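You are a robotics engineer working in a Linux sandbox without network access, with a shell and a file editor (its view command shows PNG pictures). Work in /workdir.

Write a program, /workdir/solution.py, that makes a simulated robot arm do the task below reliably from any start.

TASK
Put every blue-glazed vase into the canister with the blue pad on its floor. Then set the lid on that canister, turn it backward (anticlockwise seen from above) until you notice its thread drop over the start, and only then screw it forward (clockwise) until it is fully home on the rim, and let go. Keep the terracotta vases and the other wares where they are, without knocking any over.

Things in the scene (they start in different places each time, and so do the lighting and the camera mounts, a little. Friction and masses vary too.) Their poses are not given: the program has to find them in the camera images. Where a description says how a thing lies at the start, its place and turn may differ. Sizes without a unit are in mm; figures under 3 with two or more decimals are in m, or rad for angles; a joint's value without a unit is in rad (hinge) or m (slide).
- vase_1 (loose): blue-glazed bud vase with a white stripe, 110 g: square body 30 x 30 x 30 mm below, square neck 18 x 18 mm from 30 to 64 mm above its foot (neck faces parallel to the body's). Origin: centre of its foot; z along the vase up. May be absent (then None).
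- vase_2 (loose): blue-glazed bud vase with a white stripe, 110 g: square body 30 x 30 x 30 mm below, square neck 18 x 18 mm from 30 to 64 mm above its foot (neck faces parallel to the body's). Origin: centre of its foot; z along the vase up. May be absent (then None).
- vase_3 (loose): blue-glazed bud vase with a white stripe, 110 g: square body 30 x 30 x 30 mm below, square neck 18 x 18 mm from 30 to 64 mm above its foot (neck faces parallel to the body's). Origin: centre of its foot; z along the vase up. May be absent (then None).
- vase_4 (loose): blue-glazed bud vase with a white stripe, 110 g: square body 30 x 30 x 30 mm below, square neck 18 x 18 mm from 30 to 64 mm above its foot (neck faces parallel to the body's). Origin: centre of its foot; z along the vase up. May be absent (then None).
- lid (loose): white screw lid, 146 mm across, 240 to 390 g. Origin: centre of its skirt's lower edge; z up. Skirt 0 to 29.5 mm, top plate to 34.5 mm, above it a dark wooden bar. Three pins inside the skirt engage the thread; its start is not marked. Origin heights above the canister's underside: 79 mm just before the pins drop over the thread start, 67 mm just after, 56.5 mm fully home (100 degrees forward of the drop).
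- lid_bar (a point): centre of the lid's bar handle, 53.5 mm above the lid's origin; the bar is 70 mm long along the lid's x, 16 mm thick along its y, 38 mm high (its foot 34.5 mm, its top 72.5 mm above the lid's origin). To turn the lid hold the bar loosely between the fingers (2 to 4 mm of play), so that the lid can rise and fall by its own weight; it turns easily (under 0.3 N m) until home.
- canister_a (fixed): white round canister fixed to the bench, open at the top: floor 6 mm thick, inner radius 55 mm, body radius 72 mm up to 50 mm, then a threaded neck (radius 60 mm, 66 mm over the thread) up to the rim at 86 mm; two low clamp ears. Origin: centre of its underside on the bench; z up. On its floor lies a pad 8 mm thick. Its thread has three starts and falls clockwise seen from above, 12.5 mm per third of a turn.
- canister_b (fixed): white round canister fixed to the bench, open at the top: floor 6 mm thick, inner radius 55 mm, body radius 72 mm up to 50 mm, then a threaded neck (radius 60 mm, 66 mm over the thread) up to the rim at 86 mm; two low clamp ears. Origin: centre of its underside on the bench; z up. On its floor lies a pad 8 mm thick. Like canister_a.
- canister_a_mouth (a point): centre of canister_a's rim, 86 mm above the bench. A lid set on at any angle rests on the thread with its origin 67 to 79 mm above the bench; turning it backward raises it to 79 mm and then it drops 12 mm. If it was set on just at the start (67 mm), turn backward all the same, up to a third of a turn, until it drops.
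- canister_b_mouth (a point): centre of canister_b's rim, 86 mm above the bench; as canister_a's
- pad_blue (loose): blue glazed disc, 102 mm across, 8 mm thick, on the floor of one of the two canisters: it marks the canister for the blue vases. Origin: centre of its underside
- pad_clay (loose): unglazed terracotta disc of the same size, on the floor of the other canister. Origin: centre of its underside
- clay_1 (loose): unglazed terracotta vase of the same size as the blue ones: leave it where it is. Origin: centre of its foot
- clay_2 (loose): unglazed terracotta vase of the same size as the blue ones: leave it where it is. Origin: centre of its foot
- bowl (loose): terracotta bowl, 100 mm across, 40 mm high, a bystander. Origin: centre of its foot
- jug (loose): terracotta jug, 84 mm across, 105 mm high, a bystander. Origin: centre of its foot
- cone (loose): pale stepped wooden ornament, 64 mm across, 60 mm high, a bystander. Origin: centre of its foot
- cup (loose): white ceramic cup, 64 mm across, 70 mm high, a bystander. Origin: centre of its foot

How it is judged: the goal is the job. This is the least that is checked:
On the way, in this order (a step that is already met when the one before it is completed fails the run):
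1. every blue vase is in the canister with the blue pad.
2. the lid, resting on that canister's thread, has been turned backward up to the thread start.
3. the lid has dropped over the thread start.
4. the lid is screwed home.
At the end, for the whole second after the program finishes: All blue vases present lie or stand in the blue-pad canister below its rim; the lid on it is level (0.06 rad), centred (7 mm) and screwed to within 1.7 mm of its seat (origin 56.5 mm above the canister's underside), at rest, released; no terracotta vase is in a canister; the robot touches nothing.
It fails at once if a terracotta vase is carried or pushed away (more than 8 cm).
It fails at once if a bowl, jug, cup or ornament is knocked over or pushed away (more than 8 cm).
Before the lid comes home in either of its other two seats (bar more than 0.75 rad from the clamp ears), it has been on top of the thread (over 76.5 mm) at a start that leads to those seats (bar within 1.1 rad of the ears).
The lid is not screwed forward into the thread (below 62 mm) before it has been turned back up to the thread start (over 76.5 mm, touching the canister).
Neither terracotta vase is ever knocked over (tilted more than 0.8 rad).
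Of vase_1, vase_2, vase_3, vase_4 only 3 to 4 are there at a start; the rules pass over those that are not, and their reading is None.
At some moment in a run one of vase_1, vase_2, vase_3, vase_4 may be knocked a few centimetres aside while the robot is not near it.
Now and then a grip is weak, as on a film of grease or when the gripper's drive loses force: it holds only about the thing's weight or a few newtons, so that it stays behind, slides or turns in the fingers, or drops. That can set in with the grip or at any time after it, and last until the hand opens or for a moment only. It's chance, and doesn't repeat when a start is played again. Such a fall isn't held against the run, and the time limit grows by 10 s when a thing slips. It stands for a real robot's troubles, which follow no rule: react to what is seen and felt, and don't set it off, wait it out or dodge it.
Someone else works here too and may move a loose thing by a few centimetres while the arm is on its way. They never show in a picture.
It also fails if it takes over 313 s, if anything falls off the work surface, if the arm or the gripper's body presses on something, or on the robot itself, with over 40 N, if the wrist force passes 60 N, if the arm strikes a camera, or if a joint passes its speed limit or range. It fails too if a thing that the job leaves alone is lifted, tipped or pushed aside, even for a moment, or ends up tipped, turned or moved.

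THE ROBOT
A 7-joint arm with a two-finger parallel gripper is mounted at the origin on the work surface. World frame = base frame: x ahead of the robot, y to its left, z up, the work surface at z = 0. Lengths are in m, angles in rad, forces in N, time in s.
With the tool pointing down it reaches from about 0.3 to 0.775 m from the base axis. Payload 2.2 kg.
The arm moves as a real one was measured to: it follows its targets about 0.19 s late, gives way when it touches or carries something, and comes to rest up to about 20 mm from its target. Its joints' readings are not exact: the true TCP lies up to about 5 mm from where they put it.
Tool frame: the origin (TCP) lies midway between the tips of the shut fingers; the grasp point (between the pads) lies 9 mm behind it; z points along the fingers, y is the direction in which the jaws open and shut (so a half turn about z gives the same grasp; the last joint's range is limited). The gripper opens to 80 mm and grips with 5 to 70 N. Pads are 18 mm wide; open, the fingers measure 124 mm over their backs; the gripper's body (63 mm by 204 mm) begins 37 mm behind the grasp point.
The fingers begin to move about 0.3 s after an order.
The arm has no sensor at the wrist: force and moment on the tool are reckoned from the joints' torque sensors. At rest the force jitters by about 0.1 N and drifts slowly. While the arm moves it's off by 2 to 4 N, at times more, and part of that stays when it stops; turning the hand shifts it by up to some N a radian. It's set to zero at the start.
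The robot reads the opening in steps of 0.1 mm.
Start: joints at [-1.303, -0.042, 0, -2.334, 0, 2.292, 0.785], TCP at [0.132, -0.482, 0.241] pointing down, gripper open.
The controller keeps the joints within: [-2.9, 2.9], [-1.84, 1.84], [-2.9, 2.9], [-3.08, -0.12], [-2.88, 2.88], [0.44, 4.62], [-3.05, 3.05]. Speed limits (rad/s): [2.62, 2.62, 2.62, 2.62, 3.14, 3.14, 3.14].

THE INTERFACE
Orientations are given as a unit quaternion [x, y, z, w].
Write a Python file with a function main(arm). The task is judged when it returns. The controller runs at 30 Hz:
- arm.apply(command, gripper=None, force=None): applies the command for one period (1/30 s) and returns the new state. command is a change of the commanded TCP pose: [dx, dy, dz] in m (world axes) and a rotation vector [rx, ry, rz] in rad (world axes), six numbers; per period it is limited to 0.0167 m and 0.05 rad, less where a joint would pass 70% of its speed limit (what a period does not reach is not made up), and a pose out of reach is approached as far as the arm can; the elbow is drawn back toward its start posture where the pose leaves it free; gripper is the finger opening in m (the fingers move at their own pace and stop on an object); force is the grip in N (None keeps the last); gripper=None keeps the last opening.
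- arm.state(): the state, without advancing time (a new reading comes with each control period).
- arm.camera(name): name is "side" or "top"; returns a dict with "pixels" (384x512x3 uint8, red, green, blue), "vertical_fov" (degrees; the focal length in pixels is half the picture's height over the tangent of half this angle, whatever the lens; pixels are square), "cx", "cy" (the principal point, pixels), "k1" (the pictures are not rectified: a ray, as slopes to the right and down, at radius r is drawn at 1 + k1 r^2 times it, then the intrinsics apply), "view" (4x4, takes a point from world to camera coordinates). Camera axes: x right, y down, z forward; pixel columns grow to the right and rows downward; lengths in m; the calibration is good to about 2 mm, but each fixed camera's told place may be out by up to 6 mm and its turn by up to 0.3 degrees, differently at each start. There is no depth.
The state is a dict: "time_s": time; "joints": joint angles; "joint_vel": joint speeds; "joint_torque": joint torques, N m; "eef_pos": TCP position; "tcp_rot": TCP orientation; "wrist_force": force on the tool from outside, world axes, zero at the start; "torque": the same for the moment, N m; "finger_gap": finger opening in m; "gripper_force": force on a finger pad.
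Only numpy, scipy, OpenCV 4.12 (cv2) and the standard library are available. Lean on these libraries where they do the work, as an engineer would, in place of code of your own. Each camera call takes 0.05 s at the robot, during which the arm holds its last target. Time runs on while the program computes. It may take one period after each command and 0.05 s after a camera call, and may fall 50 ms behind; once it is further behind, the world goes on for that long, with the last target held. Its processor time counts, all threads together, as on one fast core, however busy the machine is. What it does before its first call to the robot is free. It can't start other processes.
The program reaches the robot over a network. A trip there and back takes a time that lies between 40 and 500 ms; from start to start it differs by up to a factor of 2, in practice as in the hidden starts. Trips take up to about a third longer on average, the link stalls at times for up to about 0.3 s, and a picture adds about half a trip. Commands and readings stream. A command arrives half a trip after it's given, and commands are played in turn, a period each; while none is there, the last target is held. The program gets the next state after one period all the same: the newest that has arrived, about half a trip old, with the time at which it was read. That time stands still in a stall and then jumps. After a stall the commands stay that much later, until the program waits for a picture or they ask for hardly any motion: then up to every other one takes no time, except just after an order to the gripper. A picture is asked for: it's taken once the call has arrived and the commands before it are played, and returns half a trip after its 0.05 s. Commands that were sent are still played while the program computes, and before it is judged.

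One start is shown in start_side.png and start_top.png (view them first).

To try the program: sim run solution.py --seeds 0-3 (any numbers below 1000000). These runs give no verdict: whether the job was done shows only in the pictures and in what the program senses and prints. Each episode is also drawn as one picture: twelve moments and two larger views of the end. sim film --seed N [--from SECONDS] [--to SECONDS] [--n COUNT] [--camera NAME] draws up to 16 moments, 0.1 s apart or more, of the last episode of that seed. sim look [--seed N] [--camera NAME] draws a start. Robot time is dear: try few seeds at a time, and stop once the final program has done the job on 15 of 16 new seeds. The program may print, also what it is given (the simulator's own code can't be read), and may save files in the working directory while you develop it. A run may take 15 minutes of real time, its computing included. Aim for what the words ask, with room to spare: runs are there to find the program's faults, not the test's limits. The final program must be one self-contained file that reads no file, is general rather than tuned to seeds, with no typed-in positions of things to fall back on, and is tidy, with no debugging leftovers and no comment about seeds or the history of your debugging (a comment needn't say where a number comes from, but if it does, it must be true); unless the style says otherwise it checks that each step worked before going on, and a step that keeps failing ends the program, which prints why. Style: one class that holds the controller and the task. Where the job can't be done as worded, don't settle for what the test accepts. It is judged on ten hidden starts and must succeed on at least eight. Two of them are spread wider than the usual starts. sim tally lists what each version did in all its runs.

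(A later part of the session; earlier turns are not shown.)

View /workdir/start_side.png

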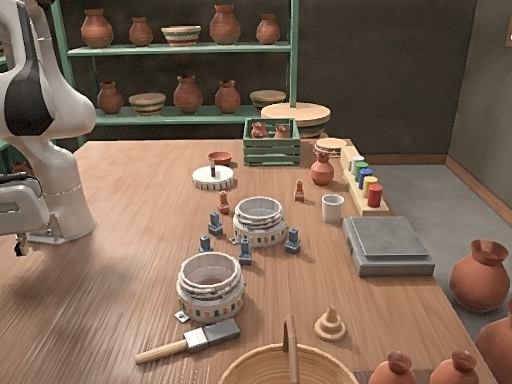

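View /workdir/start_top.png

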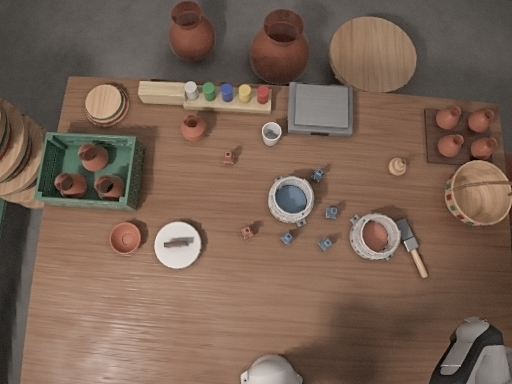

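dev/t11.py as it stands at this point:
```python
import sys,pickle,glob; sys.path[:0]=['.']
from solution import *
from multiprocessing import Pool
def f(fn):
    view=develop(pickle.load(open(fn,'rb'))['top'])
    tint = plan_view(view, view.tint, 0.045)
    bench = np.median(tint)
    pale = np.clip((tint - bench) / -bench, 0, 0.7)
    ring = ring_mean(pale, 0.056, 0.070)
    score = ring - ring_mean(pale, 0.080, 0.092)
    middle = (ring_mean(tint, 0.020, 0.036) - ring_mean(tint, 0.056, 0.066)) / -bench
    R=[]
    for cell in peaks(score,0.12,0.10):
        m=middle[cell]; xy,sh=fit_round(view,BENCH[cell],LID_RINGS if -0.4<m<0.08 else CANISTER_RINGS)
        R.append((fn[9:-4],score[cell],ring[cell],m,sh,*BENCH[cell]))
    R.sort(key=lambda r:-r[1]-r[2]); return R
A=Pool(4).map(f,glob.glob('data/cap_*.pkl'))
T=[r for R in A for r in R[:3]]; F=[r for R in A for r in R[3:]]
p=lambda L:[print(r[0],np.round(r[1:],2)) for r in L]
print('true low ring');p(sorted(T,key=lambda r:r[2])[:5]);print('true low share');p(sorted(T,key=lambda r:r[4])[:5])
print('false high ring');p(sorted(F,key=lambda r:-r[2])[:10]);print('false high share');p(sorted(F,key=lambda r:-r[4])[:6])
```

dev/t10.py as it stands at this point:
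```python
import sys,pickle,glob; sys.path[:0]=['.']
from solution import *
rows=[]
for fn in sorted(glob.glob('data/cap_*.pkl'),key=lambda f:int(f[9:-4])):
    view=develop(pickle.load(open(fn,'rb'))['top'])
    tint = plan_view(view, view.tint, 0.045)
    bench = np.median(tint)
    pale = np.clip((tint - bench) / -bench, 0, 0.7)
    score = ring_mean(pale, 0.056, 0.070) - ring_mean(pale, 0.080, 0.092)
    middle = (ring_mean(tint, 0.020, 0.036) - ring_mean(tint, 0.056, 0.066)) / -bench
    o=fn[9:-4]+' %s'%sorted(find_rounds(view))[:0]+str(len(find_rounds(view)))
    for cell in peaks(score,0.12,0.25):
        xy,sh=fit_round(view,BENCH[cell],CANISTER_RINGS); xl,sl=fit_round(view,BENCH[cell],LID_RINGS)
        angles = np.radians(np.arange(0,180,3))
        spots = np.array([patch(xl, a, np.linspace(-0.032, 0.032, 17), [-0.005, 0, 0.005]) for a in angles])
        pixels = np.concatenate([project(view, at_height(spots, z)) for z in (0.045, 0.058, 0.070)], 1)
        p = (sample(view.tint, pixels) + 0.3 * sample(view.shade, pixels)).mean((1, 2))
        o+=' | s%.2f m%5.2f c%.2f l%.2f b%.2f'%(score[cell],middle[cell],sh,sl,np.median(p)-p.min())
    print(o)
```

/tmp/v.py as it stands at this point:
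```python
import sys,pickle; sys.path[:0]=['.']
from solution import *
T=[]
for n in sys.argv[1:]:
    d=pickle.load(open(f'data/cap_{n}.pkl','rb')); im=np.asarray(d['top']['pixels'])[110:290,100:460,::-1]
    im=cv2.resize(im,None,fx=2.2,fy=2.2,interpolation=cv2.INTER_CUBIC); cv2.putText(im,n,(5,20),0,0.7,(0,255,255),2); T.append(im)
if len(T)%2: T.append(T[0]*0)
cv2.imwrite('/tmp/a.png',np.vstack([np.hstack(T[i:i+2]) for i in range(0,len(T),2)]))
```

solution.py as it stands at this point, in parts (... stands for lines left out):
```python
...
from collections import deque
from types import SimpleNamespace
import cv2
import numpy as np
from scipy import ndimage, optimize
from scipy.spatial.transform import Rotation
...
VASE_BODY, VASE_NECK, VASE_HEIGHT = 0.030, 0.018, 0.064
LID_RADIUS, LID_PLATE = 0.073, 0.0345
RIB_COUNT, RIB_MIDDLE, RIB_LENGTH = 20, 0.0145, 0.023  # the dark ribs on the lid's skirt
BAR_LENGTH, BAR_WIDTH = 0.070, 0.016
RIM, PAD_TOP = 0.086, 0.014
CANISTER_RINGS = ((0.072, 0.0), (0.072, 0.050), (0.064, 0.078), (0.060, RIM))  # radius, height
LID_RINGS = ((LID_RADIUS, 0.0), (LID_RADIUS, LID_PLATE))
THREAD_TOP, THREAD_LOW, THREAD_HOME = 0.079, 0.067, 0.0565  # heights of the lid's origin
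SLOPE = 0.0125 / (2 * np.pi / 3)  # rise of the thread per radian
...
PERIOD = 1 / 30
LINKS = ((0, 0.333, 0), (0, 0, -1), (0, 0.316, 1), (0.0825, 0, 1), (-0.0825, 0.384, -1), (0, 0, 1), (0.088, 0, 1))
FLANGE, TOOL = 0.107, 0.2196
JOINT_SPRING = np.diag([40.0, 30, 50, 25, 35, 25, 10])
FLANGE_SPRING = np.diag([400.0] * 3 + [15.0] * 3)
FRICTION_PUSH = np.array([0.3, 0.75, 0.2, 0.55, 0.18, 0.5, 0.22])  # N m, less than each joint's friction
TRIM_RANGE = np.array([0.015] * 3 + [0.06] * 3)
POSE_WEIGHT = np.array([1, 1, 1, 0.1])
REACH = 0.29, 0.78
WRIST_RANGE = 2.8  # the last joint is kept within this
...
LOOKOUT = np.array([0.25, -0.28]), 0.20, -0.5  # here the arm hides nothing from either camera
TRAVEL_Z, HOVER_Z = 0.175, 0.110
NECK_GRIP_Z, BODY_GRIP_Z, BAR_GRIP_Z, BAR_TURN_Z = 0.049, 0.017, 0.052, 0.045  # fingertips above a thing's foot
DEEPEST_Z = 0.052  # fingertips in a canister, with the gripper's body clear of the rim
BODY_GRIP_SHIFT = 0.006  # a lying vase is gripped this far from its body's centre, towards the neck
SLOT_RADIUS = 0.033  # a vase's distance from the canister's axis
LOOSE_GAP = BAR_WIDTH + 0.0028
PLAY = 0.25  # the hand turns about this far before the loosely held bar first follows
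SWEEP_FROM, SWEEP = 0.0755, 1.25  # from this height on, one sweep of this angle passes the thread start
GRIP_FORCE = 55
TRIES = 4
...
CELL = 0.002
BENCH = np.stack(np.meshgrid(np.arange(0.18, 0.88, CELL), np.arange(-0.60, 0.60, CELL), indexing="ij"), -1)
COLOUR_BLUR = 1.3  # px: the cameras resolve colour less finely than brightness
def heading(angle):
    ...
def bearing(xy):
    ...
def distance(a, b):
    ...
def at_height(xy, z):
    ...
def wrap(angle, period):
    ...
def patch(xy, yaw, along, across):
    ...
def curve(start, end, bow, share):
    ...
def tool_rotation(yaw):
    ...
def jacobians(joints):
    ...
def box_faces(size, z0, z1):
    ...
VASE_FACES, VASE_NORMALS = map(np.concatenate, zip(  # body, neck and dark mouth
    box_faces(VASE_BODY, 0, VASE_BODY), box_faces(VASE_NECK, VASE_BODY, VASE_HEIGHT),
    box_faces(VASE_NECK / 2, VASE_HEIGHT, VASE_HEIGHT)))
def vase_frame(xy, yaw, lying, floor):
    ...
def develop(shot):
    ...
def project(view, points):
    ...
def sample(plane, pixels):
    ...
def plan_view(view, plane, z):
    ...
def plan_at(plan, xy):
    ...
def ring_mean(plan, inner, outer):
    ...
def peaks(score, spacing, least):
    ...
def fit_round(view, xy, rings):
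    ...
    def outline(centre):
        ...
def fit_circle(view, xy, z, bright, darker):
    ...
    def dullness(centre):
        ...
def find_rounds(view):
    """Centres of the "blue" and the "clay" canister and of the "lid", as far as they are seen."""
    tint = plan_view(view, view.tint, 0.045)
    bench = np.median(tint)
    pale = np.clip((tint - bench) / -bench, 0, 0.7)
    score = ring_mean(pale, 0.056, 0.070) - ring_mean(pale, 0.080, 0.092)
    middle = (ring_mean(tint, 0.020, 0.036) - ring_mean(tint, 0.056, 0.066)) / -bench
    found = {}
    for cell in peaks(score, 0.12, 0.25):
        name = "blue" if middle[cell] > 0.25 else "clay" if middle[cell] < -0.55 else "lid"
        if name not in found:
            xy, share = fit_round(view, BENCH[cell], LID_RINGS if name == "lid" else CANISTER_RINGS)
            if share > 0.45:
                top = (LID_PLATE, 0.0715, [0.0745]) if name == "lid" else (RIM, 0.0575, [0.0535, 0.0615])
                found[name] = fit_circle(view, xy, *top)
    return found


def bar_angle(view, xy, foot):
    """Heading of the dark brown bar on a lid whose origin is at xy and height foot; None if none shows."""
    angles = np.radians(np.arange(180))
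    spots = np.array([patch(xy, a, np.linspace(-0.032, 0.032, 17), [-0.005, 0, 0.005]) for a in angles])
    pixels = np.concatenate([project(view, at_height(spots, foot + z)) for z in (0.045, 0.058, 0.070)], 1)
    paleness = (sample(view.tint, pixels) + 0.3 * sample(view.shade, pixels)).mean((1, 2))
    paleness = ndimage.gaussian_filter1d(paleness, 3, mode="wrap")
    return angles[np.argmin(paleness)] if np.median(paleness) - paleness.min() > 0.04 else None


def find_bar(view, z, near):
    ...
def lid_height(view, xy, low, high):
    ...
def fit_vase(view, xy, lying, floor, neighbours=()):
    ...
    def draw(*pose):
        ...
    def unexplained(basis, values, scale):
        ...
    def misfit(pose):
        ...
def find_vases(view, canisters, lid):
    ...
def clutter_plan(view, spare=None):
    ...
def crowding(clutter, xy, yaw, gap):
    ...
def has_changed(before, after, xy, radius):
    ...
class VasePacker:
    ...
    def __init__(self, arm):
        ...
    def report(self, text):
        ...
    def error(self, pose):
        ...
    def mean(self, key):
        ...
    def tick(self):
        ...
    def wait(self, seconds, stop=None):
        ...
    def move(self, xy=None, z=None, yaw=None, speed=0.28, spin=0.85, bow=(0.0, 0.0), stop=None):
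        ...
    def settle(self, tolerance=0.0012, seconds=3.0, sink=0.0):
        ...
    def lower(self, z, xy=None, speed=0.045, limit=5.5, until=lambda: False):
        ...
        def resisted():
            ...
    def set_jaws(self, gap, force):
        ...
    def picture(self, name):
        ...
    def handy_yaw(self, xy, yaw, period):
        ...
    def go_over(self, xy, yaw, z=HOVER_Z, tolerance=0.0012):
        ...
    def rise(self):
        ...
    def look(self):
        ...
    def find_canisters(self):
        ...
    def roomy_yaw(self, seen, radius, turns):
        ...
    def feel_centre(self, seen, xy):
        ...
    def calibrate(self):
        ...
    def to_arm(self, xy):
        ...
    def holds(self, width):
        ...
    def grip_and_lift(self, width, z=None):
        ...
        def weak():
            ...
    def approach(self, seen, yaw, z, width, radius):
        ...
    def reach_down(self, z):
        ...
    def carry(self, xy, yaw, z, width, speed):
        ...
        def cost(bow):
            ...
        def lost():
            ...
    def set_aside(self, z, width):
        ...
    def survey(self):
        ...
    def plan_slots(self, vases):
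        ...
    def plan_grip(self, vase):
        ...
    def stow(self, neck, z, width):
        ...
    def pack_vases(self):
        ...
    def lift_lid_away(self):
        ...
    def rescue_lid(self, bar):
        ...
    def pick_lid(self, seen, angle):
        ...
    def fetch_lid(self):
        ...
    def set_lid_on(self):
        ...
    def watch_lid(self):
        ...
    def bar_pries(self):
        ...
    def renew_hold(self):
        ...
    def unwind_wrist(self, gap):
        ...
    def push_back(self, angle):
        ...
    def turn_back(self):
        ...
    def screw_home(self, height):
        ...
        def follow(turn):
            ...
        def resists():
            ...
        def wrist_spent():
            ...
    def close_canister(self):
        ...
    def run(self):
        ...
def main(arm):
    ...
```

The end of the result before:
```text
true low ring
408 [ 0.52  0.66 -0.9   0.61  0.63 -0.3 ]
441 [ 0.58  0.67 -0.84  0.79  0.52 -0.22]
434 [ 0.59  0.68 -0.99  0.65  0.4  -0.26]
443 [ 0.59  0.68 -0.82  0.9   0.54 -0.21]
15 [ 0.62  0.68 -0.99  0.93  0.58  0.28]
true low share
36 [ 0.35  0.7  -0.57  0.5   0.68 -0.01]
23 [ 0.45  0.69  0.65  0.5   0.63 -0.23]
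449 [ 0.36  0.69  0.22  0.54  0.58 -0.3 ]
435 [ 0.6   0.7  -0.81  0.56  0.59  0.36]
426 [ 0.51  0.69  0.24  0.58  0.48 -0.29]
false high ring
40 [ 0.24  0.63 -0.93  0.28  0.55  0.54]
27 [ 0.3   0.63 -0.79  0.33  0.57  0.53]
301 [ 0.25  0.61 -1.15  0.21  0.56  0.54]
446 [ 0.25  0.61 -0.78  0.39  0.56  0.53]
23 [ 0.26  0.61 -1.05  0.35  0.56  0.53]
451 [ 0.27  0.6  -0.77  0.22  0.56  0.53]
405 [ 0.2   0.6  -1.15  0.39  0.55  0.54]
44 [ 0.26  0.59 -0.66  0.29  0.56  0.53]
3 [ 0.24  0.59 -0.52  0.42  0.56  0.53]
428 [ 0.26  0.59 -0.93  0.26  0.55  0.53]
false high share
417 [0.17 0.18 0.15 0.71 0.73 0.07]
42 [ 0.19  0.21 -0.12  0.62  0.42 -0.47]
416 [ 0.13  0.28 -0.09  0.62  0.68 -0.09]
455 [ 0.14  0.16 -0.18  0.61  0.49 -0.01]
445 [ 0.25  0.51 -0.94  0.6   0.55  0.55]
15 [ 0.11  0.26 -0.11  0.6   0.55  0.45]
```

```bash
cd /workdir && cp solution.py /tmp/old_solution.py && python3 - <<'E'
s=open('solution.py').read()
a=s[s.index('    score = ring_mean(pale, 0.056, 0.070) - ring_mean'):s.index('def bar_angle')]
b='''    ring = ring_mean(pale, 0.056, 0.070)
    contrast = ring - ring_mean(pale, 0.080, 0.092)
    middle = (ring_mean(tint, 0.020, 0.036) - ring_mean(tint, 0.056, 0.066)) / -bench  # how much bluer than the ring
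    found, merit = {}, {}
    for cell in peaks(contrast, 0.12, 0.12):
        if ring[cell] < 0.6:
            continue
        name = "blue" if middle[cell] > 0.05 else "clay" if middle[cell] < -0.38 else "lid"
        xy, share = fit_round(view, BENCH[cell], LID_RINGS if name == "lid" else CANISTER_RINGS)
        if share + contrast[cell] > merit.get(name, 0.65):
            top = (LID_PLATE, 0.0715, [0.0745]) if name == "lid" else (RIM, 0.0575, [0.0535, 0.0615])
            found[name], merit[name] = fit_circle(view, xy, *top), share + contrast[cell]
    return found


'''
open('solution.py','w').write(s.replace(a,b))
E
cat > /tmp/c.py <<'E'
import sys,pickle,glob; sys.path[:0]=['.','/tmp']
from solution import *
import old_solution as O
from multiprocessing import Pool
def f(fn):
    d=pickle.load(open(fn,'rb')); shots=[d['top']] if isinstance(d,dict) else [p[4] for p in d[1] if p[1]=='top']
    out=[]
    for i,c in enumerate(shots):
        v=develop(c); a,b=find_rounds(v),O.find_rounds(v)
        if set(a)!=set(b) or any(distance(a[k],b[k])>1e-4 for k in a) or len(a)<3: out.append((fn,i,{k:x.round(3).tolist() for k,x in a.items()},{k:x.round(3).tolist() for k,x in b.items()}))
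    return out
for o in Pool(4).map(f,glob.glob('data/cap_*.pkl')+glob.glob('data/[a-cefg]_*.pkl')):
    for x in o: print(*x)
E
OMP_NUM_THREADS=1 python3 /tmp/c.py
cat > /tmp/v.py <<'E'
import sys,pickle; sys.path[:0]=['.']
from solution import *
from multiprocessing import Pool
def f(n):
    d=pickle.load(open(f'data/cap_{n}.pkl','rb')); v=develop(d['top']); r=find_rounds(v)
    vs=find_vases(v,np.array([r['blue'],r['clay']]),r['lid'])
    S=float(sys.argv[1]); im=np.ascontiguousarray(np.asarray(d['top']['pixels'])[120:290,120:440,::-1])
    im=cv2.resize(im,None,fx=S,fy=S,interpolation=cv2.INTER_CUBIC); cv2.putText(im,f'{n}:{len(vs)}',(5,16),0,0.55,(0,255,255),2)
    P=lambda p:np.round(((project(v,p)-[120,120]+0.5)*S-0.5)*16).astype(np.int32)
    A=heading(np.linspace(0,6.283,60))
    for k,c in (('blue',(255,0,0)),('clay',(0,0,255)),('lid',(0,255,0))):
        cv2.polylines(im,[P(at_height(r[k]+(0.073 if k=='lid' else 0.0575)*A,LID_PLATE if k=='lid' else RIM))],True,c,1,cv2.LINE_AA,4)
    for x in vs: cv2.polylines(im,[P(at_height(x.xy+0.032*A,0.03))],True,(0,255,255),1,cv2.LINE_AA,4)
    return im
W=int(sys.argv[2]); T=Pool(4).map(f,sys.argv[3:])
while len(T)%W: T.append(T[0]*0)
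cv2.imwrite('/tmp/a.png',np.vstack([np.hstack(T[i:i+W]) for i in range(0,len(T),W)]))
E
export OMP_NUM_THREADS=1; python3 /tmp/v.py 1.2 5 $(seq 400 429); cp /tmp/a.png /tmp/b.png;  python3 /tmp/v.py 1.2 5 $(seq 430 459); cp /tmp/a.png /tmp/c.png; python3 /tmp/v.py 2.5 2 301 419 426 449 36 23
```

View /tmp/a.png

View /tmp/b.png

View /tmp/c.png

```text
data/cap_449.pkl 0 {'lid': [0.522, 0.129], 'clay': [0.668, -0.023], 'blue': [0.581, -0.292]} {'lid': [0.522, 0.129], 'clay': [0.668, -0.023]}
data/cap_426.pkl 0 {'lid': [0.589, 0.034], 'clay': [0.63, 0.233], 'blue': [0.482, -0.288]} {'lid': [0.589, 0.034], 'clay': [0.63, 0.233]}
data/cap_301.pkl 0 {'lid': [0.481, 0.263], 'clay': [0.589, -0.067], 'blue': [0.479, -0.343]} {'lid': [0.481, 0.263], 'clay': [0.589, -0.067]}
data/a_3.pkl 6 {'lid': [0.613, 0.018], 'clay': [0.536, 0.321]} {'lid': [0.613, 0.018], 'clay': [0.536, 0.321]}
data/g_110.pkl 2 {'clay': [0.557, 0.32], 'lid': [0.621, 0.122], 'blue': [0.19, -0.49]} {'clay': [0.557, 0.32], 'lid': [0.621, 0.122]}
data/a_2.pkl 6 {'clay': [0.408, 0.197], 'lid': [0.444, -0.312]} {'clay': [0.408, 0.197], 'lid': [0.444, -0.312]}
data/a_4.pkl 5 {'clay': [0.568, 0.308], 'lid': [0.56, -0.234], 'blue': [0.206, -0.464]} {'clay': [0.568, 0.308], 'lid': [0.56, -0.234]}
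data/a_1.pkl 8 {'clay': [0.65, 0.082], 'lid': [0.6, -0.347], 'blue': [0.212, -0.46]} {'clay': [0.65, 0.082], 'lid': [0.6, -0.347]}
```

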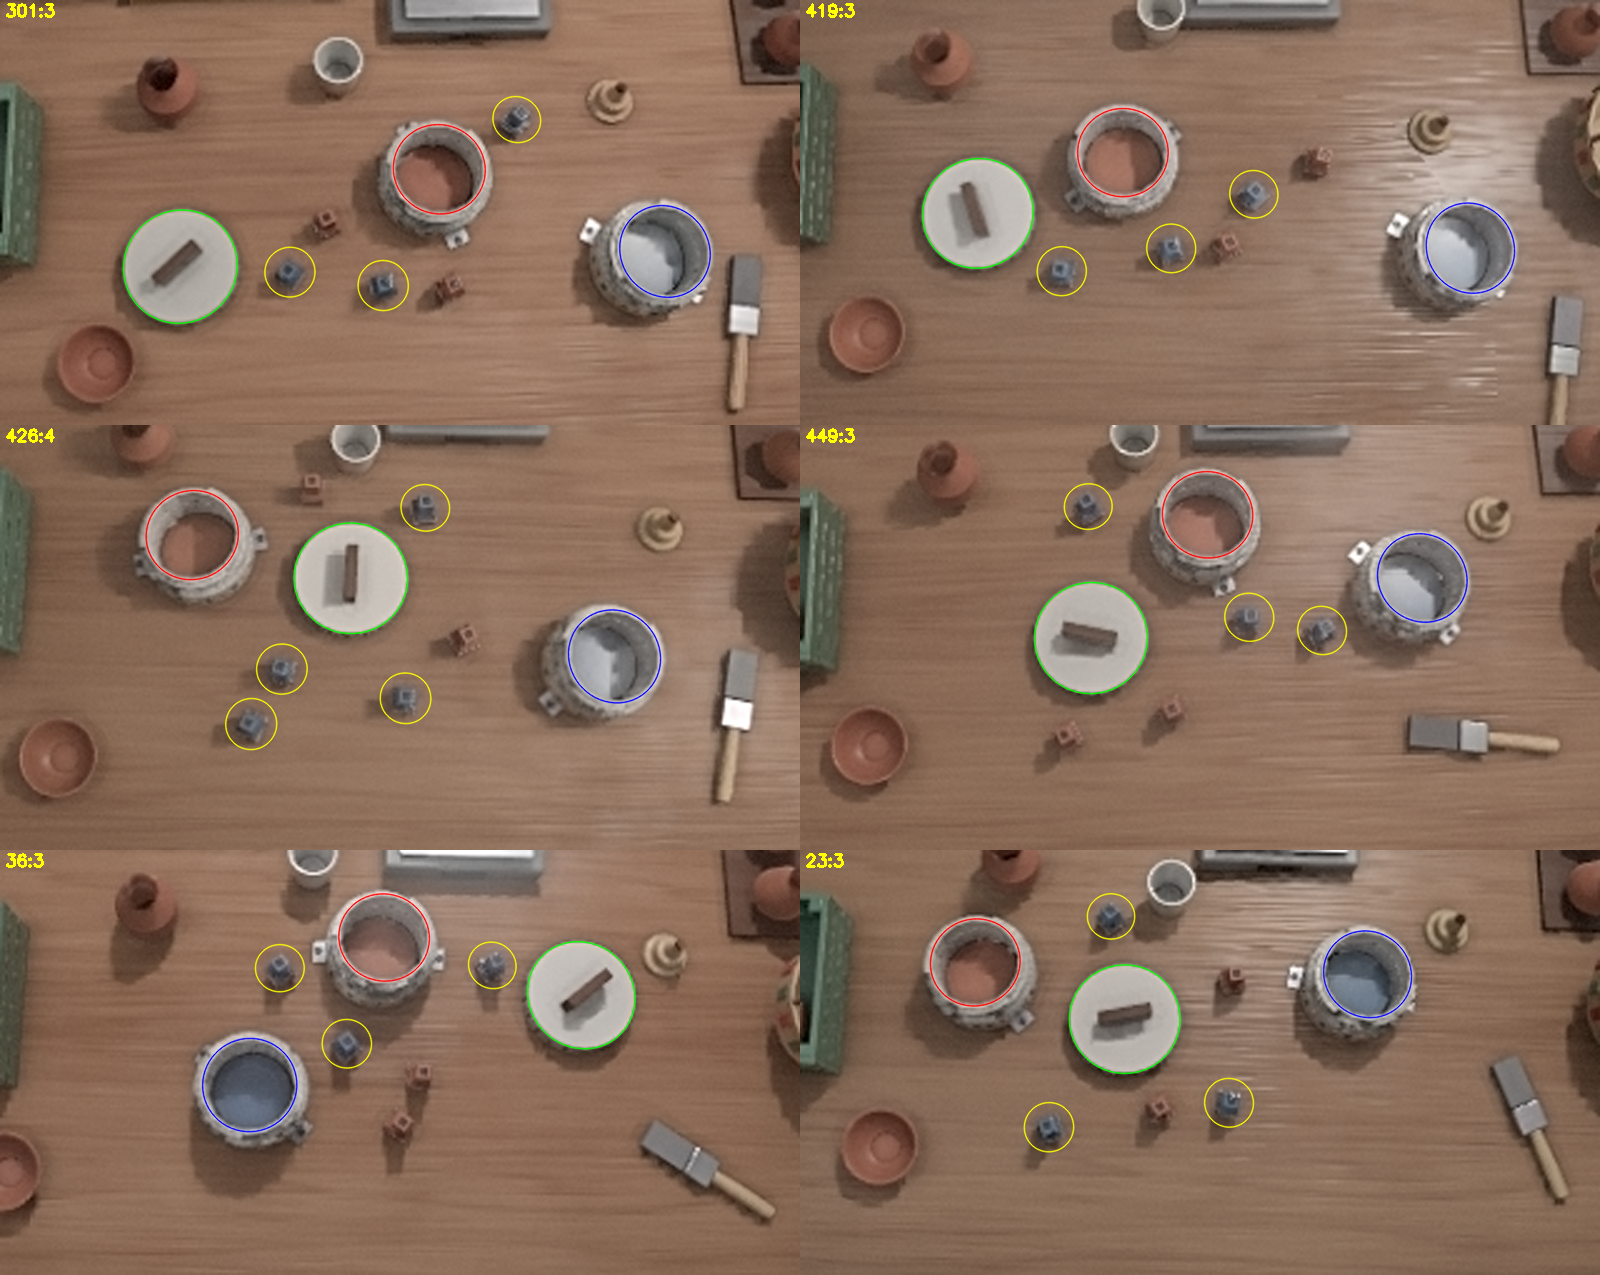

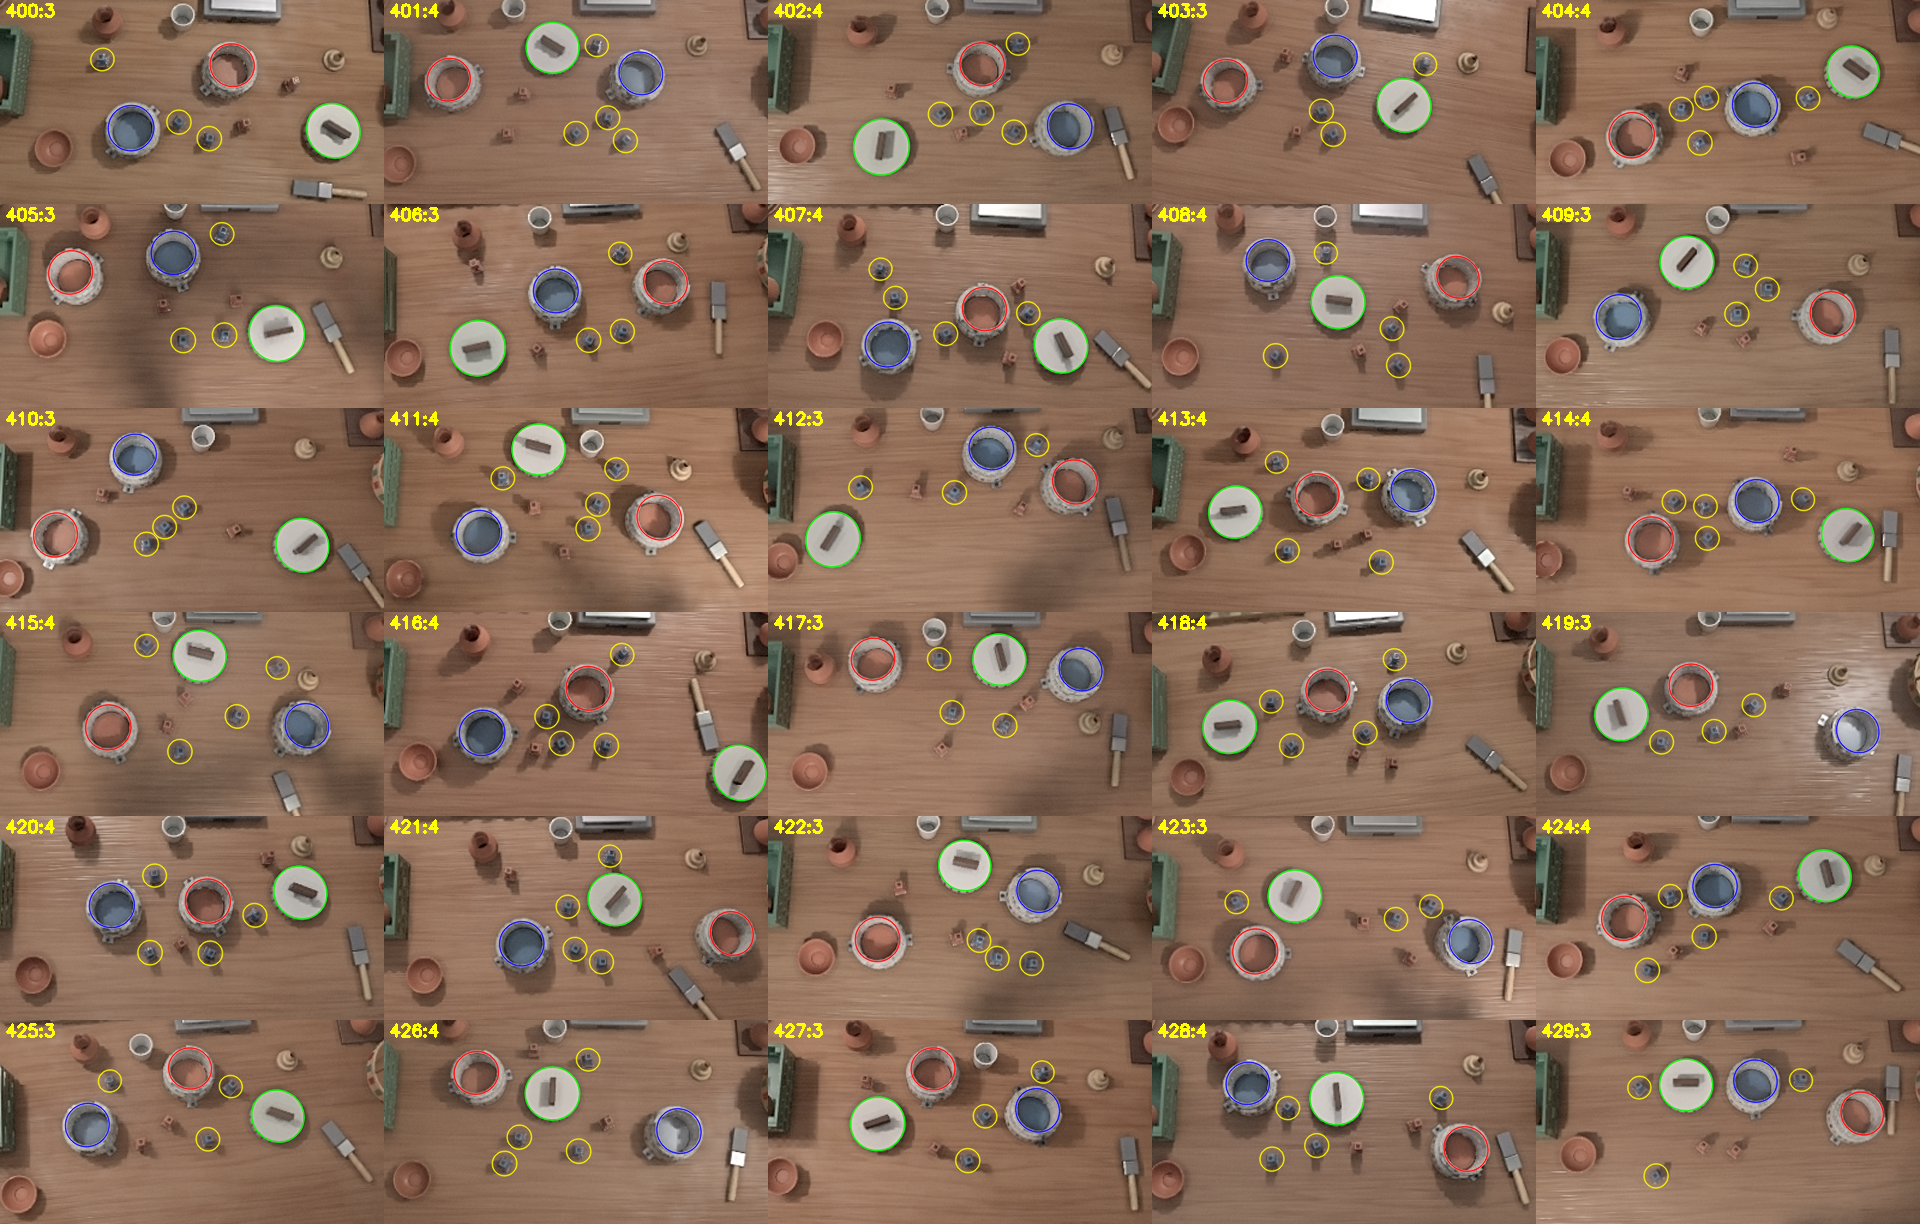

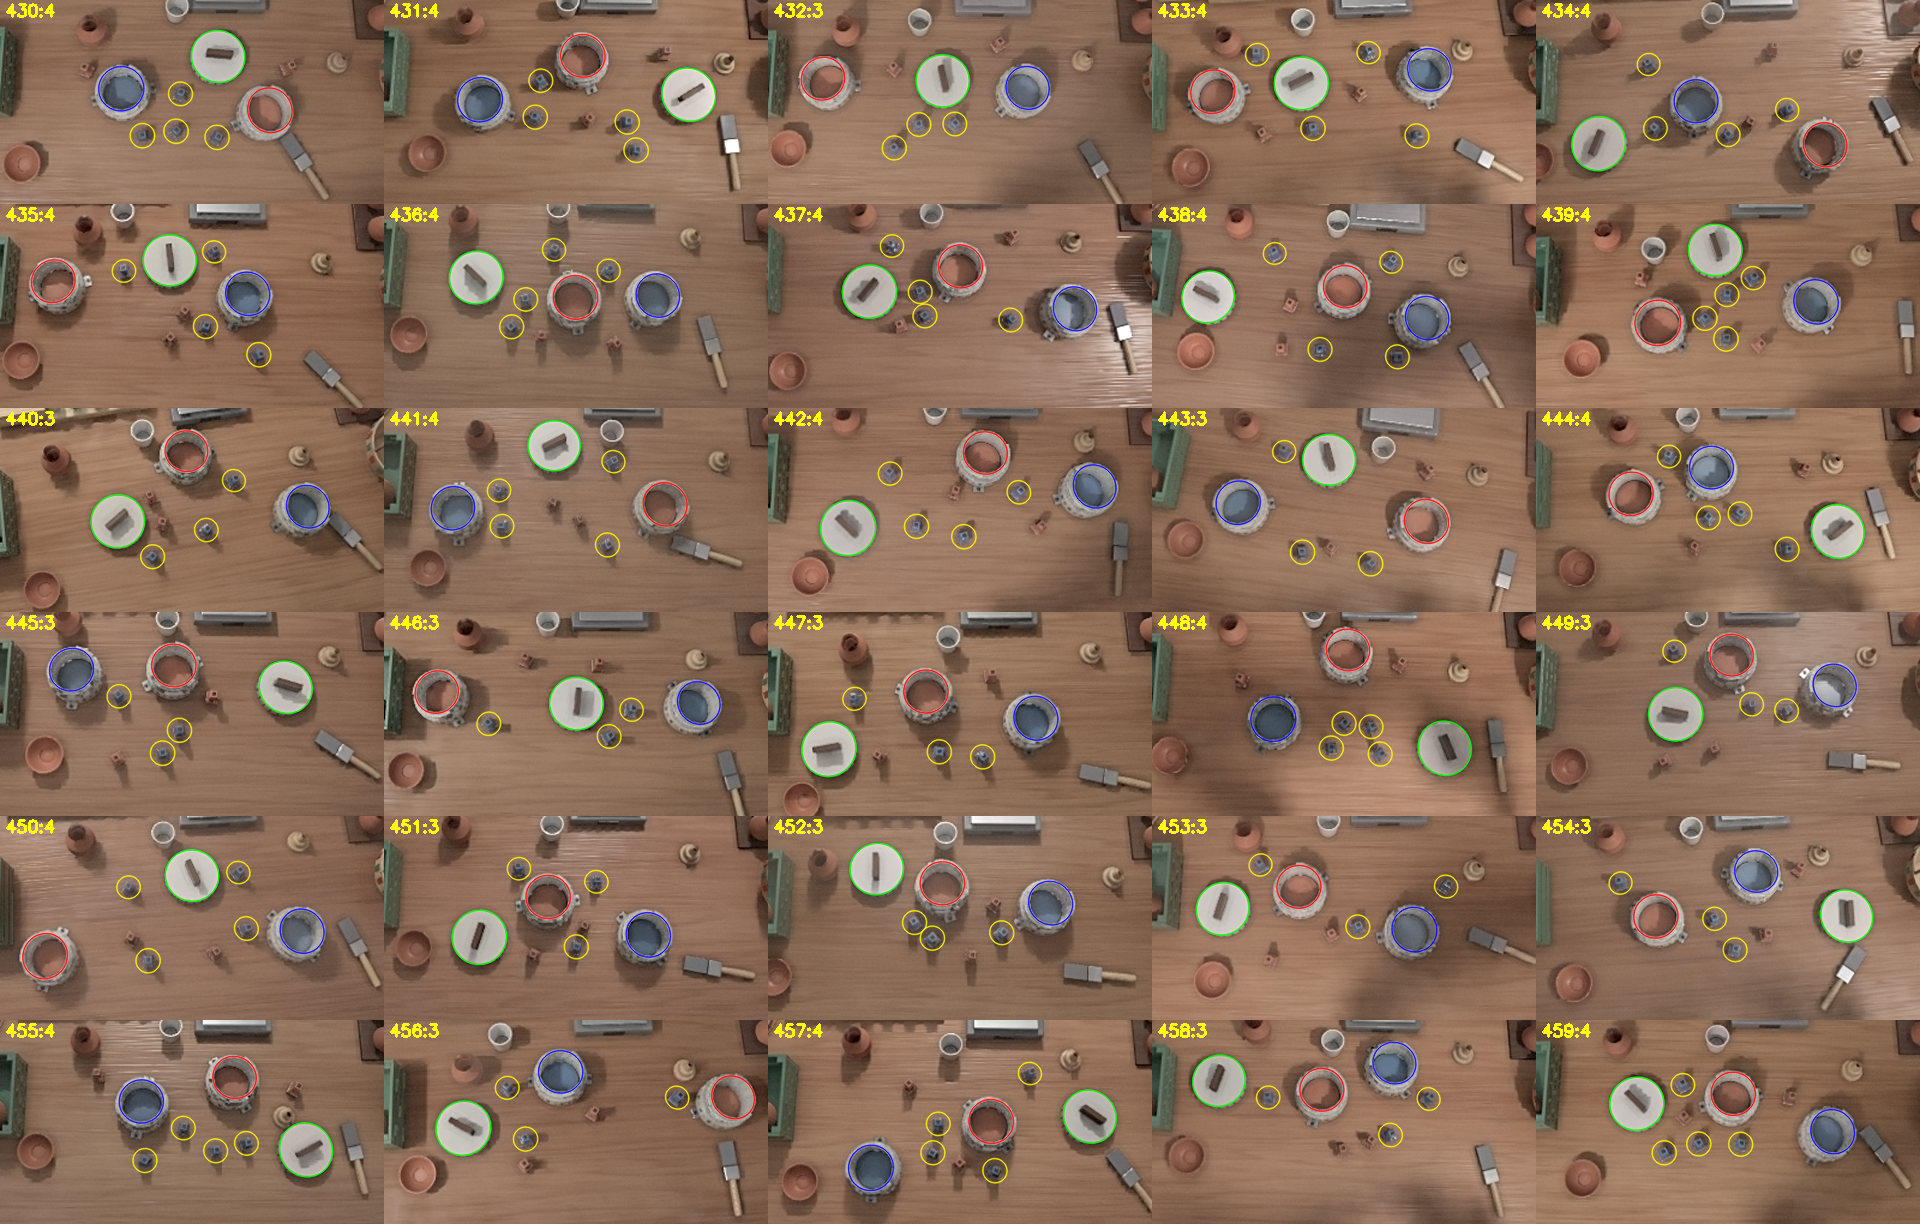

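```bash
cd /workdir && cat > /tmp/m.py <<'E'
import sys,pickle,glob; sys.path[:0]=['.']
from solution import *
from multiprocessing import Pool
def f(fn):
    d=pickle.load(open(fn,'rb')); shots=[d['top']] if isinstance(d,dict) else [p[4] for p in d[1] if p[1]=='top']
    R=[]
    for c in shots:
        view=develop(c); tint = plan_view(view, view.tint, 0.045); bench = np.median(tint)
        pale = np.clip((tint - bench) / -bench, 0, 0.7); ring = ring_mean(pale, 0.056, 0.070)
        score = ring - ring_mean(pale, 0.080, 0.092)
        middle = (ring_mean(tint, 0.020, 0.036) - ring_mean(tint, 0.056, 0.066)) / -bench
        for cell in peaks(score,0.12,0.12):
            if ring[cell]<0.6: continue
            m=middle[cell]; xy,sh=fit_round(view,BENCH[cell],LID_RINGS if -0.38<m<0.05 else CANISTER_RINGS)
            R.append((fn[5:-4],score[cell]+sh,score[cell],m,*BENCH[cell]))
    return R
A=sum(Pool(4).map(f,glob.glob('data/cap_*.pkl')+glob.glob('data/[a-cefg]_*.pkl')),[])
p=lambda L:[print(r[0],np.round(r[1:],2)) for r in L]
p(sorted([r for r in A if 0.62<r[1]<1.0],key=lambda r:r[1]))
T=[r for r in A if r[1]>0.85 and r[0][:3]=='cap']
for k,key in (('xmin',lambda r:r[4]),('ymin',lambda r:r[5]),('ymax',lambda r:-r[5]),('rmax',lambda r:-np.hypot(r[4],r[5]))): print(k); p(sorted(T,key=key)[:4])
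E
OMP_NUM_THREADS=1 python3 /tmp/m.py
```

```text
a_4 [ 0.62  0.25  0.06  0.23 -0.27]
g_112 [ 0.62  0.29  0.04  0.24 -0.26]
g_111 [ 0.62  0.25 -1.01  0.56  0.54]
e_105 [ 0.62  0.29  0.05  0.24 -0.27]
b_21 [ 0.63  0.25  0.03  0.18 -0.27]
cap_27 [ 0.63  0.3  -0.79  0.57  0.53]
f_109 [ 0.63  0.25 -1.39  0.55  0.54]
g_110 [ 0.63  0.24  0.08  0.18 -0.28]
c_103 [ 0.63  0.26  0.08  0.23 -0.27]
g_113 [ 0.64  0.19  0.02  0.24 -0.28]
a_3 [ 0.64  0.27  0.05  0.19 -0.49]
a_2 [ 0.64  0.27  0.06  0.24 -0.28]
a_2 [ 0.64  0.29  0.04  0.24 -0.28]
g_112 [ 0.64  0.18  0.05  0.21 -0.47]
f_109 [ 0.64  0.25 -1.4   0.55  0.54]
cap_446 [ 0.64  0.25 -0.78  0.56  0.53]
a_4 [ 0.64  0.25  0.06  0.23 -0.27]
g_112 [ 0.64  0.24  0.05  0.24 -0.28]
a_2 [ 0.64  0.28  0.05  0.22 -0.48]
a_2 [ 0.65  0.28  0.06  0.25 -0.28]
b_24 [ 0.65  0.27  0.06  0.22 -0.28]
b_24 [ 0.65  0.29  0.07  0.23 -0.27]
a_1 [ 0.65  0.26  0.03  0.18 -0.25]
a_4 [ 0.65  0.25  0.07  0.23 -0.28]
a_3 [ 0.65  0.26  0.05  0.2  -0.49]
e_105 [ 0.66  0.28  0.06  0.25 -0.27]
b_35 [ 0.66  0.23  0.03  0.18 -0.28]
c_103 [ 0.66  0.26  0.08  0.23 -0.27]
g_112 [ 0.66  0.29  0.04  0.24 -0.26]
f_108 [ 0.66  0.25  0.06  0.18 -0.28]
g_111 [ 0.66  0.25 -1.01  0.56  0.54]
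g_112 [ 0.67  0.18  0.06  0.21 -0.47]
g_112 [ 0.67  0.18  0.04  0.21 -0.46]
a_3 [ 0.67  0.27  0.06  0.23 -0.29]
g_113 [ 0.67  0.24  0.03  0.24 -0.28]
a_2 [ 0.68  0.29  0.06  0.24 -0.28]
e_107 [ 0.68  0.26 -1.1   0.55  0.54]
b_24 [ 0.68  0.32  0.04  0.18 -0.49]
g_112 [ 0.68  0.26  0.03  0.18 -0.25]
c_102 [ 0.68  0.25  0.04  0.21 -0.47]
a_1 [ 0.69  0.27  0.08  0.23 -0.27]
e_107 [ 0.69  0.26 -1.08  0.55  0.54]
a_3 [ 0.69  0.25  0.03  0.18 -0.27]
e_105 [ 0.69  0.29  0.06  0.25 -0.27]
e_105 [ 0.7   0.3   0.05  0.24 -0.27]
b_21 [ 0.7   0.28  0.04  0.18 -0.27]
b_35 [ 0.7   0.23  0.01  0.18 -0.27]
c_101 [ 0.7   0.17  0.05  0.18 -0.27]
a_1 [ 0.7   0.27  0.03  0.18 -0.25]
e_105 [ 0.7   0.27  0.04  0.21 -0.48]
g_112 [ 0.71  0.18  0.05  0.21 -0.47]
e_105 [ 0.72  0.27  0.05  0.22 -0.48]
g_112 [ 0.72  0.26  0.02  0.18 -0.25]
a_1 [ 0.72  0.26  0.09  0.23 -0.27]
a_2 [ 0.72  0.26  0.05  0.21 -0.49]
a_3 [ 0.72  0.26  0.04  0.2  -0.49]
b_24 [ 0.72  0.27  0.04  0.18 -0.26]
b_32 [ 0.73  0.27  0.06  0.18 -0.27]
e_105 [ 0.73  0.27  0.04  0.21 -0.47]
c_102 [ 0.73  0.26  0.05  0.22 -0.46]
a_2 [ 0.74  0.27  0.04  0.21 -0.49]
a_3 [ 0.74  0.27  0.05  0.19 -0.5 ]
c_102 [ 0.74  0.25  0.05  0.22 -0.47]
b_21 [ 0.74  0.31  0.05  0.18 -0.49]
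a_1 [ 0.75  0.27  0.09  0.23 -0.27]
e_107 [ 0.75  0.26 -1.1   0.55  0.54]
c_102 [ 0.75  0.25  0.05  0.22 -0.47]
b_32 [ 0.76  0.33  0.05  0.18 -0.48]
c_100 [ 0.76  0.33  0.05  0.18 -0.49]
e_105 [ 0.76  0.27  0.05  0.22 -0.47]
b_32 [ 0.76  0.29  0.03  0.18 -0.26]
c_100 [ 0.76  0.29  0.03  0.18 -0.26]
c_100 [ 0.76  0.31  0.05  0.18 -0.49]
c_102 [ 0.76  0.25  0.04  0.21 -0.47]
g_112 [ 0.77  0.28  0.03  0.18 -0.26]
e_105 [ 0.77  0.27  0.05  0.22 -0.47]
e_105 [ 0.77  0.27  0.04  0.22 -0.48]
c_100 [ 0.79  0.29  0.    0.18 -0.27]
b_32 [ 0.79  0.26  0.07  0.18 -0.27]
b_32 [ 0.79  0.31  0.04  0.18 -0.47]
c_100 [ 0.79  0.29  0.05  0.18 -0.49]
a_3 [ 0.8   0.3   0.03  0.18 -0.27]
c_102 [ 0.8   0.25  0.05  0.21 -0.47]
c_100 [ 0.8   0.34  0.04  0.18 -0.48]
c_103 [ 0.8   0.26  0.07  0.2  -0.47]
g_113 [ 0.8   0.25  0.05  0.21 -0.48]
b_32 [ 0.8   0.34  0.05  0.18 -0.47]
e_107 [ 0.8   0.25  0.07  0.21 -0.48]
a_4 [ 0.8   0.26  0.06  0.2  -0.47]
a_1 [ 0.81  0.26  0.04  0.18 -0.25]
b_32 [ 0.81  0.28  0.03  0.18 -0.26]
b_21 [ 0.81  0.28  0.05  0.19 -0.5 ]
a_4 [ 0.81  0.27  0.06  0.2  -0.47]
e_106 [ 0.81  0.27  0.05  0.2  -0.48]
b_21 [ 0.81  0.27  0.06  0.19 -0.49]
a_3 [ 0.81  0.27  0.06  0.19 -0.49]
c_101 [ 0.82  0.23  0.08  0.2  -0.49]
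b_21 [ 0.82  0.29  0.04  0.18 -0.28]
c_100 [ 0.82  0.32  0.04  0.18 -0.49]
a_4 [ 0.82  0.26  0.07  0.2  -0.47]
g_113 [ 0.82  0.25  0.06  0.21 -0.47]
b_21 [ 0.82  0.29  0.06  0.18 -0.5 ]
f_108 [ 0.82  0.29  0.08  0.18 -0.51]
c_103 [ 0.82  0.27  0.07  0.19 -0.47]
b_21 [ 0.82  0.28  0.03  0.18 -0.28]
c_101 [ 0.83  0.23  0.07  0.2  -0.49]
e_107 [ 0.83  0.25  0.07  0.2  -0.48]
c_101 [ 0.83  0.26  0.06  0.18 -0.49]
g_113 [ 0.83  0.25  0.06  0.22 -0.48]
g_113 [ 0.84  0.25  0.06  0.21 -0.48]
a_4 [ 0.84  0.27  0.07  0.2  -0.47]
g_113 [ 0.84  0.25  0.06  0.21 -0.48]
e_107 [ 0.84  0.24  0.06  0.21 -0.48]
e_106 [ 0.84  0.27  0.06  0.2  -0.48]
a_4 [ 0.84  0.27  0.07  0.19 -0.48]
a_2 [ 0.85  0.26  0.05  0.21 -0.49]
g_113 [ 0.85  0.25  0.05  0.21 -0.48]
g_111 [ 0.85  0.28  0.09  0.18 -0.5 ]
g_113 [ 0.85  0.25  0.06  0.21 -0.48]
b_21 [ 0.85  0.27  0.06  0.19 -0.5 ]
c_103 [ 0.85  0.27  0.07  0.19 -0.46]
cap_36 [ 0.85  0.35 -0.57  0.68 -0.01]
e_106 [ 0.85  0.27  0.07  0.2  -0.48]
b_24 [ 0.86  0.31  0.05  0.18 -0.49]
b_35 [ 0.86  0.29  0.05  0.18 -0.5 ]
a_1 [ 0.86  0.26  0.07  0.2  -0.47]
e_107 [ 0.86  0.25  0.07  0.2  -0.48]
f_108 [ 0.86  0.26  0.06  0.2  -0.5 ]
a_1 [ 0.86  0.27  0.06  0.21 -0.47]
a_1 [ 0.86  0.27  0.05  0.21 -0.47]
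a_1 [ 0.87  0.27  0.06  0.21 -0.47]
c_101 [ 0.87  0.24  0.07  0.19 -0.49]
g_111 [ 0.87  0.29  0.1   0.18 -0.48]
b_35 [ 0.87  0.27  0.06  0.18 -0.5 ]
a_2 [ 0.88  0.27  0.05  0.22 -0.49]
c_102 [ 0.88  0.26  0.05  0.22 -0.47]
a_1 [ 0.88  0.27  0.06  0.21 -0.47]
c_101 [ 0.89  0.25  0.08  0.18 -0.49]
cap_419 [ 0.89  0.27  0.26  0.47 -0.38]
g_111 [ 0.89  0.29  0.08  0.18 -0.5 ]
e_105 [ 0.89  0.28  0.05  0.22 -0.48]
e_106 [ 0.89  0.27  0.06  0.2  -0.48]
b_32 [ 0.89  0.34  0.04  0.18 -0.48]
a_3 [ 0.9   0.29  0.06  0.18 -0.5 ]
b_32 [ 0.9   0.32  0.05  0.18 -0.48]
a_1 [ 0.9   0.27  0.06  0.2  -0.47]
cap_449 [ 0.91  0.36  0.22  0.58 -0.3 ]
f_108 [ 0.91  0.26  0.05  0.2  -0.49]
a_1 [ 0.92  0.26  0.05  0.2  -0.47]
g_110 [ 0.92  0.35  0.07  0.18 -0.49]
c_103 [ 0.92  0.27  0.07  0.19 -0.47]
f_109 [ 0.93  0.27  0.06  0.18 -0.52]
f_109 [ 0.93  0.25  0.06  0.2  -0.52]
a_1 [ 0.93  0.27  0.06  0.21 -0.47]
f_109 [ 0.94  0.28  0.05  0.18 -0.52]
b_35 [ 0.94  0.33  0.06  0.18 -0.49]
b_24 [ 0.94  0.33  0.05  0.18 -0.49]
b_35 [ 0.95  0.31  0.06  0.18 -0.49]
cap_23 [ 0.95  0.45  0.65  0.63 -0.23]
b_24 [ 0.95  0.36  0.06  0.18 -0.48]
g_111 [ 0.97  0.47 -0.16  0.39  0.08]
f_108 [ 0.99  0.28  0.07  0.18 -0.5 ]
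b_24 [ 1.    0.33  0.06  0.18 -0.49]
g_110 [ 1.    0.35  0.07  0.18 -0.5 ]
xmin
cap_416 [ 1.34  0.64 -0.15  0.38 -0.44]
cap_28 [ 1.5   0.64 -1.01  0.4   0.29]
cap_402 [ 1.59  0.64 -0.11  0.4   0.21]
cap_434 [ 1.24  0.59 -0.99  0.4  -0.26]
ymin
cap_416 [ 1.34  0.64 -0.15  0.38 -0.44]
cap_456 [ 1.21  0.53 -0.87  0.57 -0.41]
cap_35 [ 1.62  0.66 -0.16  0.49 -0.41]
cap_421 [ 1.39  0.57 -0.99  0.47 -0.41]
ymax
cap_24 [ 1.33  0.58 -0.73  0.58  0.37]
cap_450 [ 1.22  0.56 -0.93  0.44  0.36]
cap_438 [ 1.5   0.68 -0.08  0.55  0.36]
cap_1 [ 1.53  0.66 -0.06  0.44  0.36]
rmax
cap_38 [ 1.43  0.58 -0.83  0.71  0.12]
cap_417 [ 1.36  0.53  0.5   0.65 -0.31]
cap_452 [ 1.39  0.54 -0.06  0.67  0.24]
cap_417 [ 1.4   0.59 -0.98  0.67  0.24]
```

```bash
cd /workdir && python3 - <<'E'
s=open('solution.py').read()
a='''        if ring[cell] < 0.6:
            continue
'''
b='''        if ring[cell] < 0.6 or BENCH[cell][0] < LOOKOUT[0][0] + 0.04:  # not white all round, or the waiting arm
            continue
'''
assert a in s
open('solution.py','w').write(s.replace(a,b).replace("merit.get(name, 0.65)","merit.get(name, 0.7)"))
E
OMP_NUM_THREADS=1 python3 /tmp/c.py; sim run solution.py --seeds 416,419
```

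```text
data/cap_449.pkl 0 {'lid': [0.522, 0.129], 'clay': [0.668, -0.023], 'blue': [0.581, -0.292]} {'lid': [0.522, 0.129], 'clay': [0.668, -0.023]}
data/cap_426.pkl 0 {'lid': [0.589, 0.034], 'clay': [0.63, 0.233], 'blue': [0.482, -0.288]} {'lid': [0.589, 0.034], 'clay': [0.63, 0.233]}
data/cap_301.pkl 0 {'lid': [0.481, 0.263], 'clay': [0.589, -0.067], 'blue': [0.479, -0.343]} {'lid': [0.481, 0.263], 'clay': [0.589, -0.067]}
data/a_3.pkl 6 {'lid': [0.613, 0.018], 'clay': [0.536, 0.321]} {'lid': [0.613, 0.018], 'clay': [0.536, 0.321]}
data/g_110.pkl 2 {'clay': [0.557, 0.32], 'lid': [0.621, 0.122]} {'clay': [0.557, 0.32], 'lid': [0.621, 0.122]}
data/a_2.pkl 6 {'clay': [0.408, 0.197], 'lid': [0.444, -0.312]} {'clay': [0.408, 0.197], 'lid': [0.444, -0.312]}
data/a_4.pkl 5 {'clay': [0.568, 0.308], 'lid': [0.56, -0.234]} {'clay': [0.568, 0.308], 'lid': [0.56, -0.234]}
data/a_1.pkl 8 {'clay': [0.65, 0.082], 'lid': [0.6, -0.347]} {'clay': [0.65, 0.082], 'lid': [0.6, -0.347]}
seed 416: ran (184.67 s, 3.51 s of it while the program computed)
  peaks (forces smoothed over 0.04 s; joint_speed as a share of its limit): {'wrist_N': 7.82, 'joint_speed': 0.43}; upsets: ['vase_1 knocked at 17.6 s']
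  printed:
      33.3 s  canisters felt [[1.3, 4.2], [1.7, 3.9]] mm from where seen
      38.8 s  4 blue vases
      58.9 s  a vase is in the canister
      82.7 s  a vase is in the canister
     107.7 s  a vase is in the canister
     129.6 s  a vase is in the canister
     134.3 s  no blue vase is left outside
     162.9 s  the lid rests 76 mm high
     168.9 s  the lid dropped; heights in mm: 75.6 72.0
     182.4 s  tight after 191 degrees of the hand, 15.0 mm lower
     183.3 s  done: the lid is home
seed 419: ran (175.03 s, 3.08 s of it while the program computed)
  peaks (forces smoothed over 0.04 s; joint_speed as a share of its limit): {'wrist_N': 14.5, 'joint_speed': 0.4}; upsets: ['vase_1 was moved 33 mm at 18.6 s', 'vase_1 knocked at 30.0 s']
  printed:
      30.5 s  canisters felt [[-5.0, 1.7], [-2.4, 0.4]] mm from where seen
      33.8 s  3 blue vases
      53.9 s  a vase is in the canister
      66.6 s  poor grip: 18.0 mm, 3 N
      82.7 s  a vase is in the canister
     105.4 s  a vase is in the canister
     108.3 s  no blue vase is left outside
     135.2 s  the lid rests 79 mm high
     140.9 s  the lid rests 74 mm high
     148.8 s  the lid dropped; heights in mm: 73.4 72.8 75.2 71.6
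     172.8 s  tight after 202 degrees of the hand, 14.7 mm lower
     173.7 s  done: the lid is home
seed 416 drawn, picture: /workdir/pics/film_150_416.png
seed 419 drawn, picture: /workdir/pics/film_150_419.png
2 run
```

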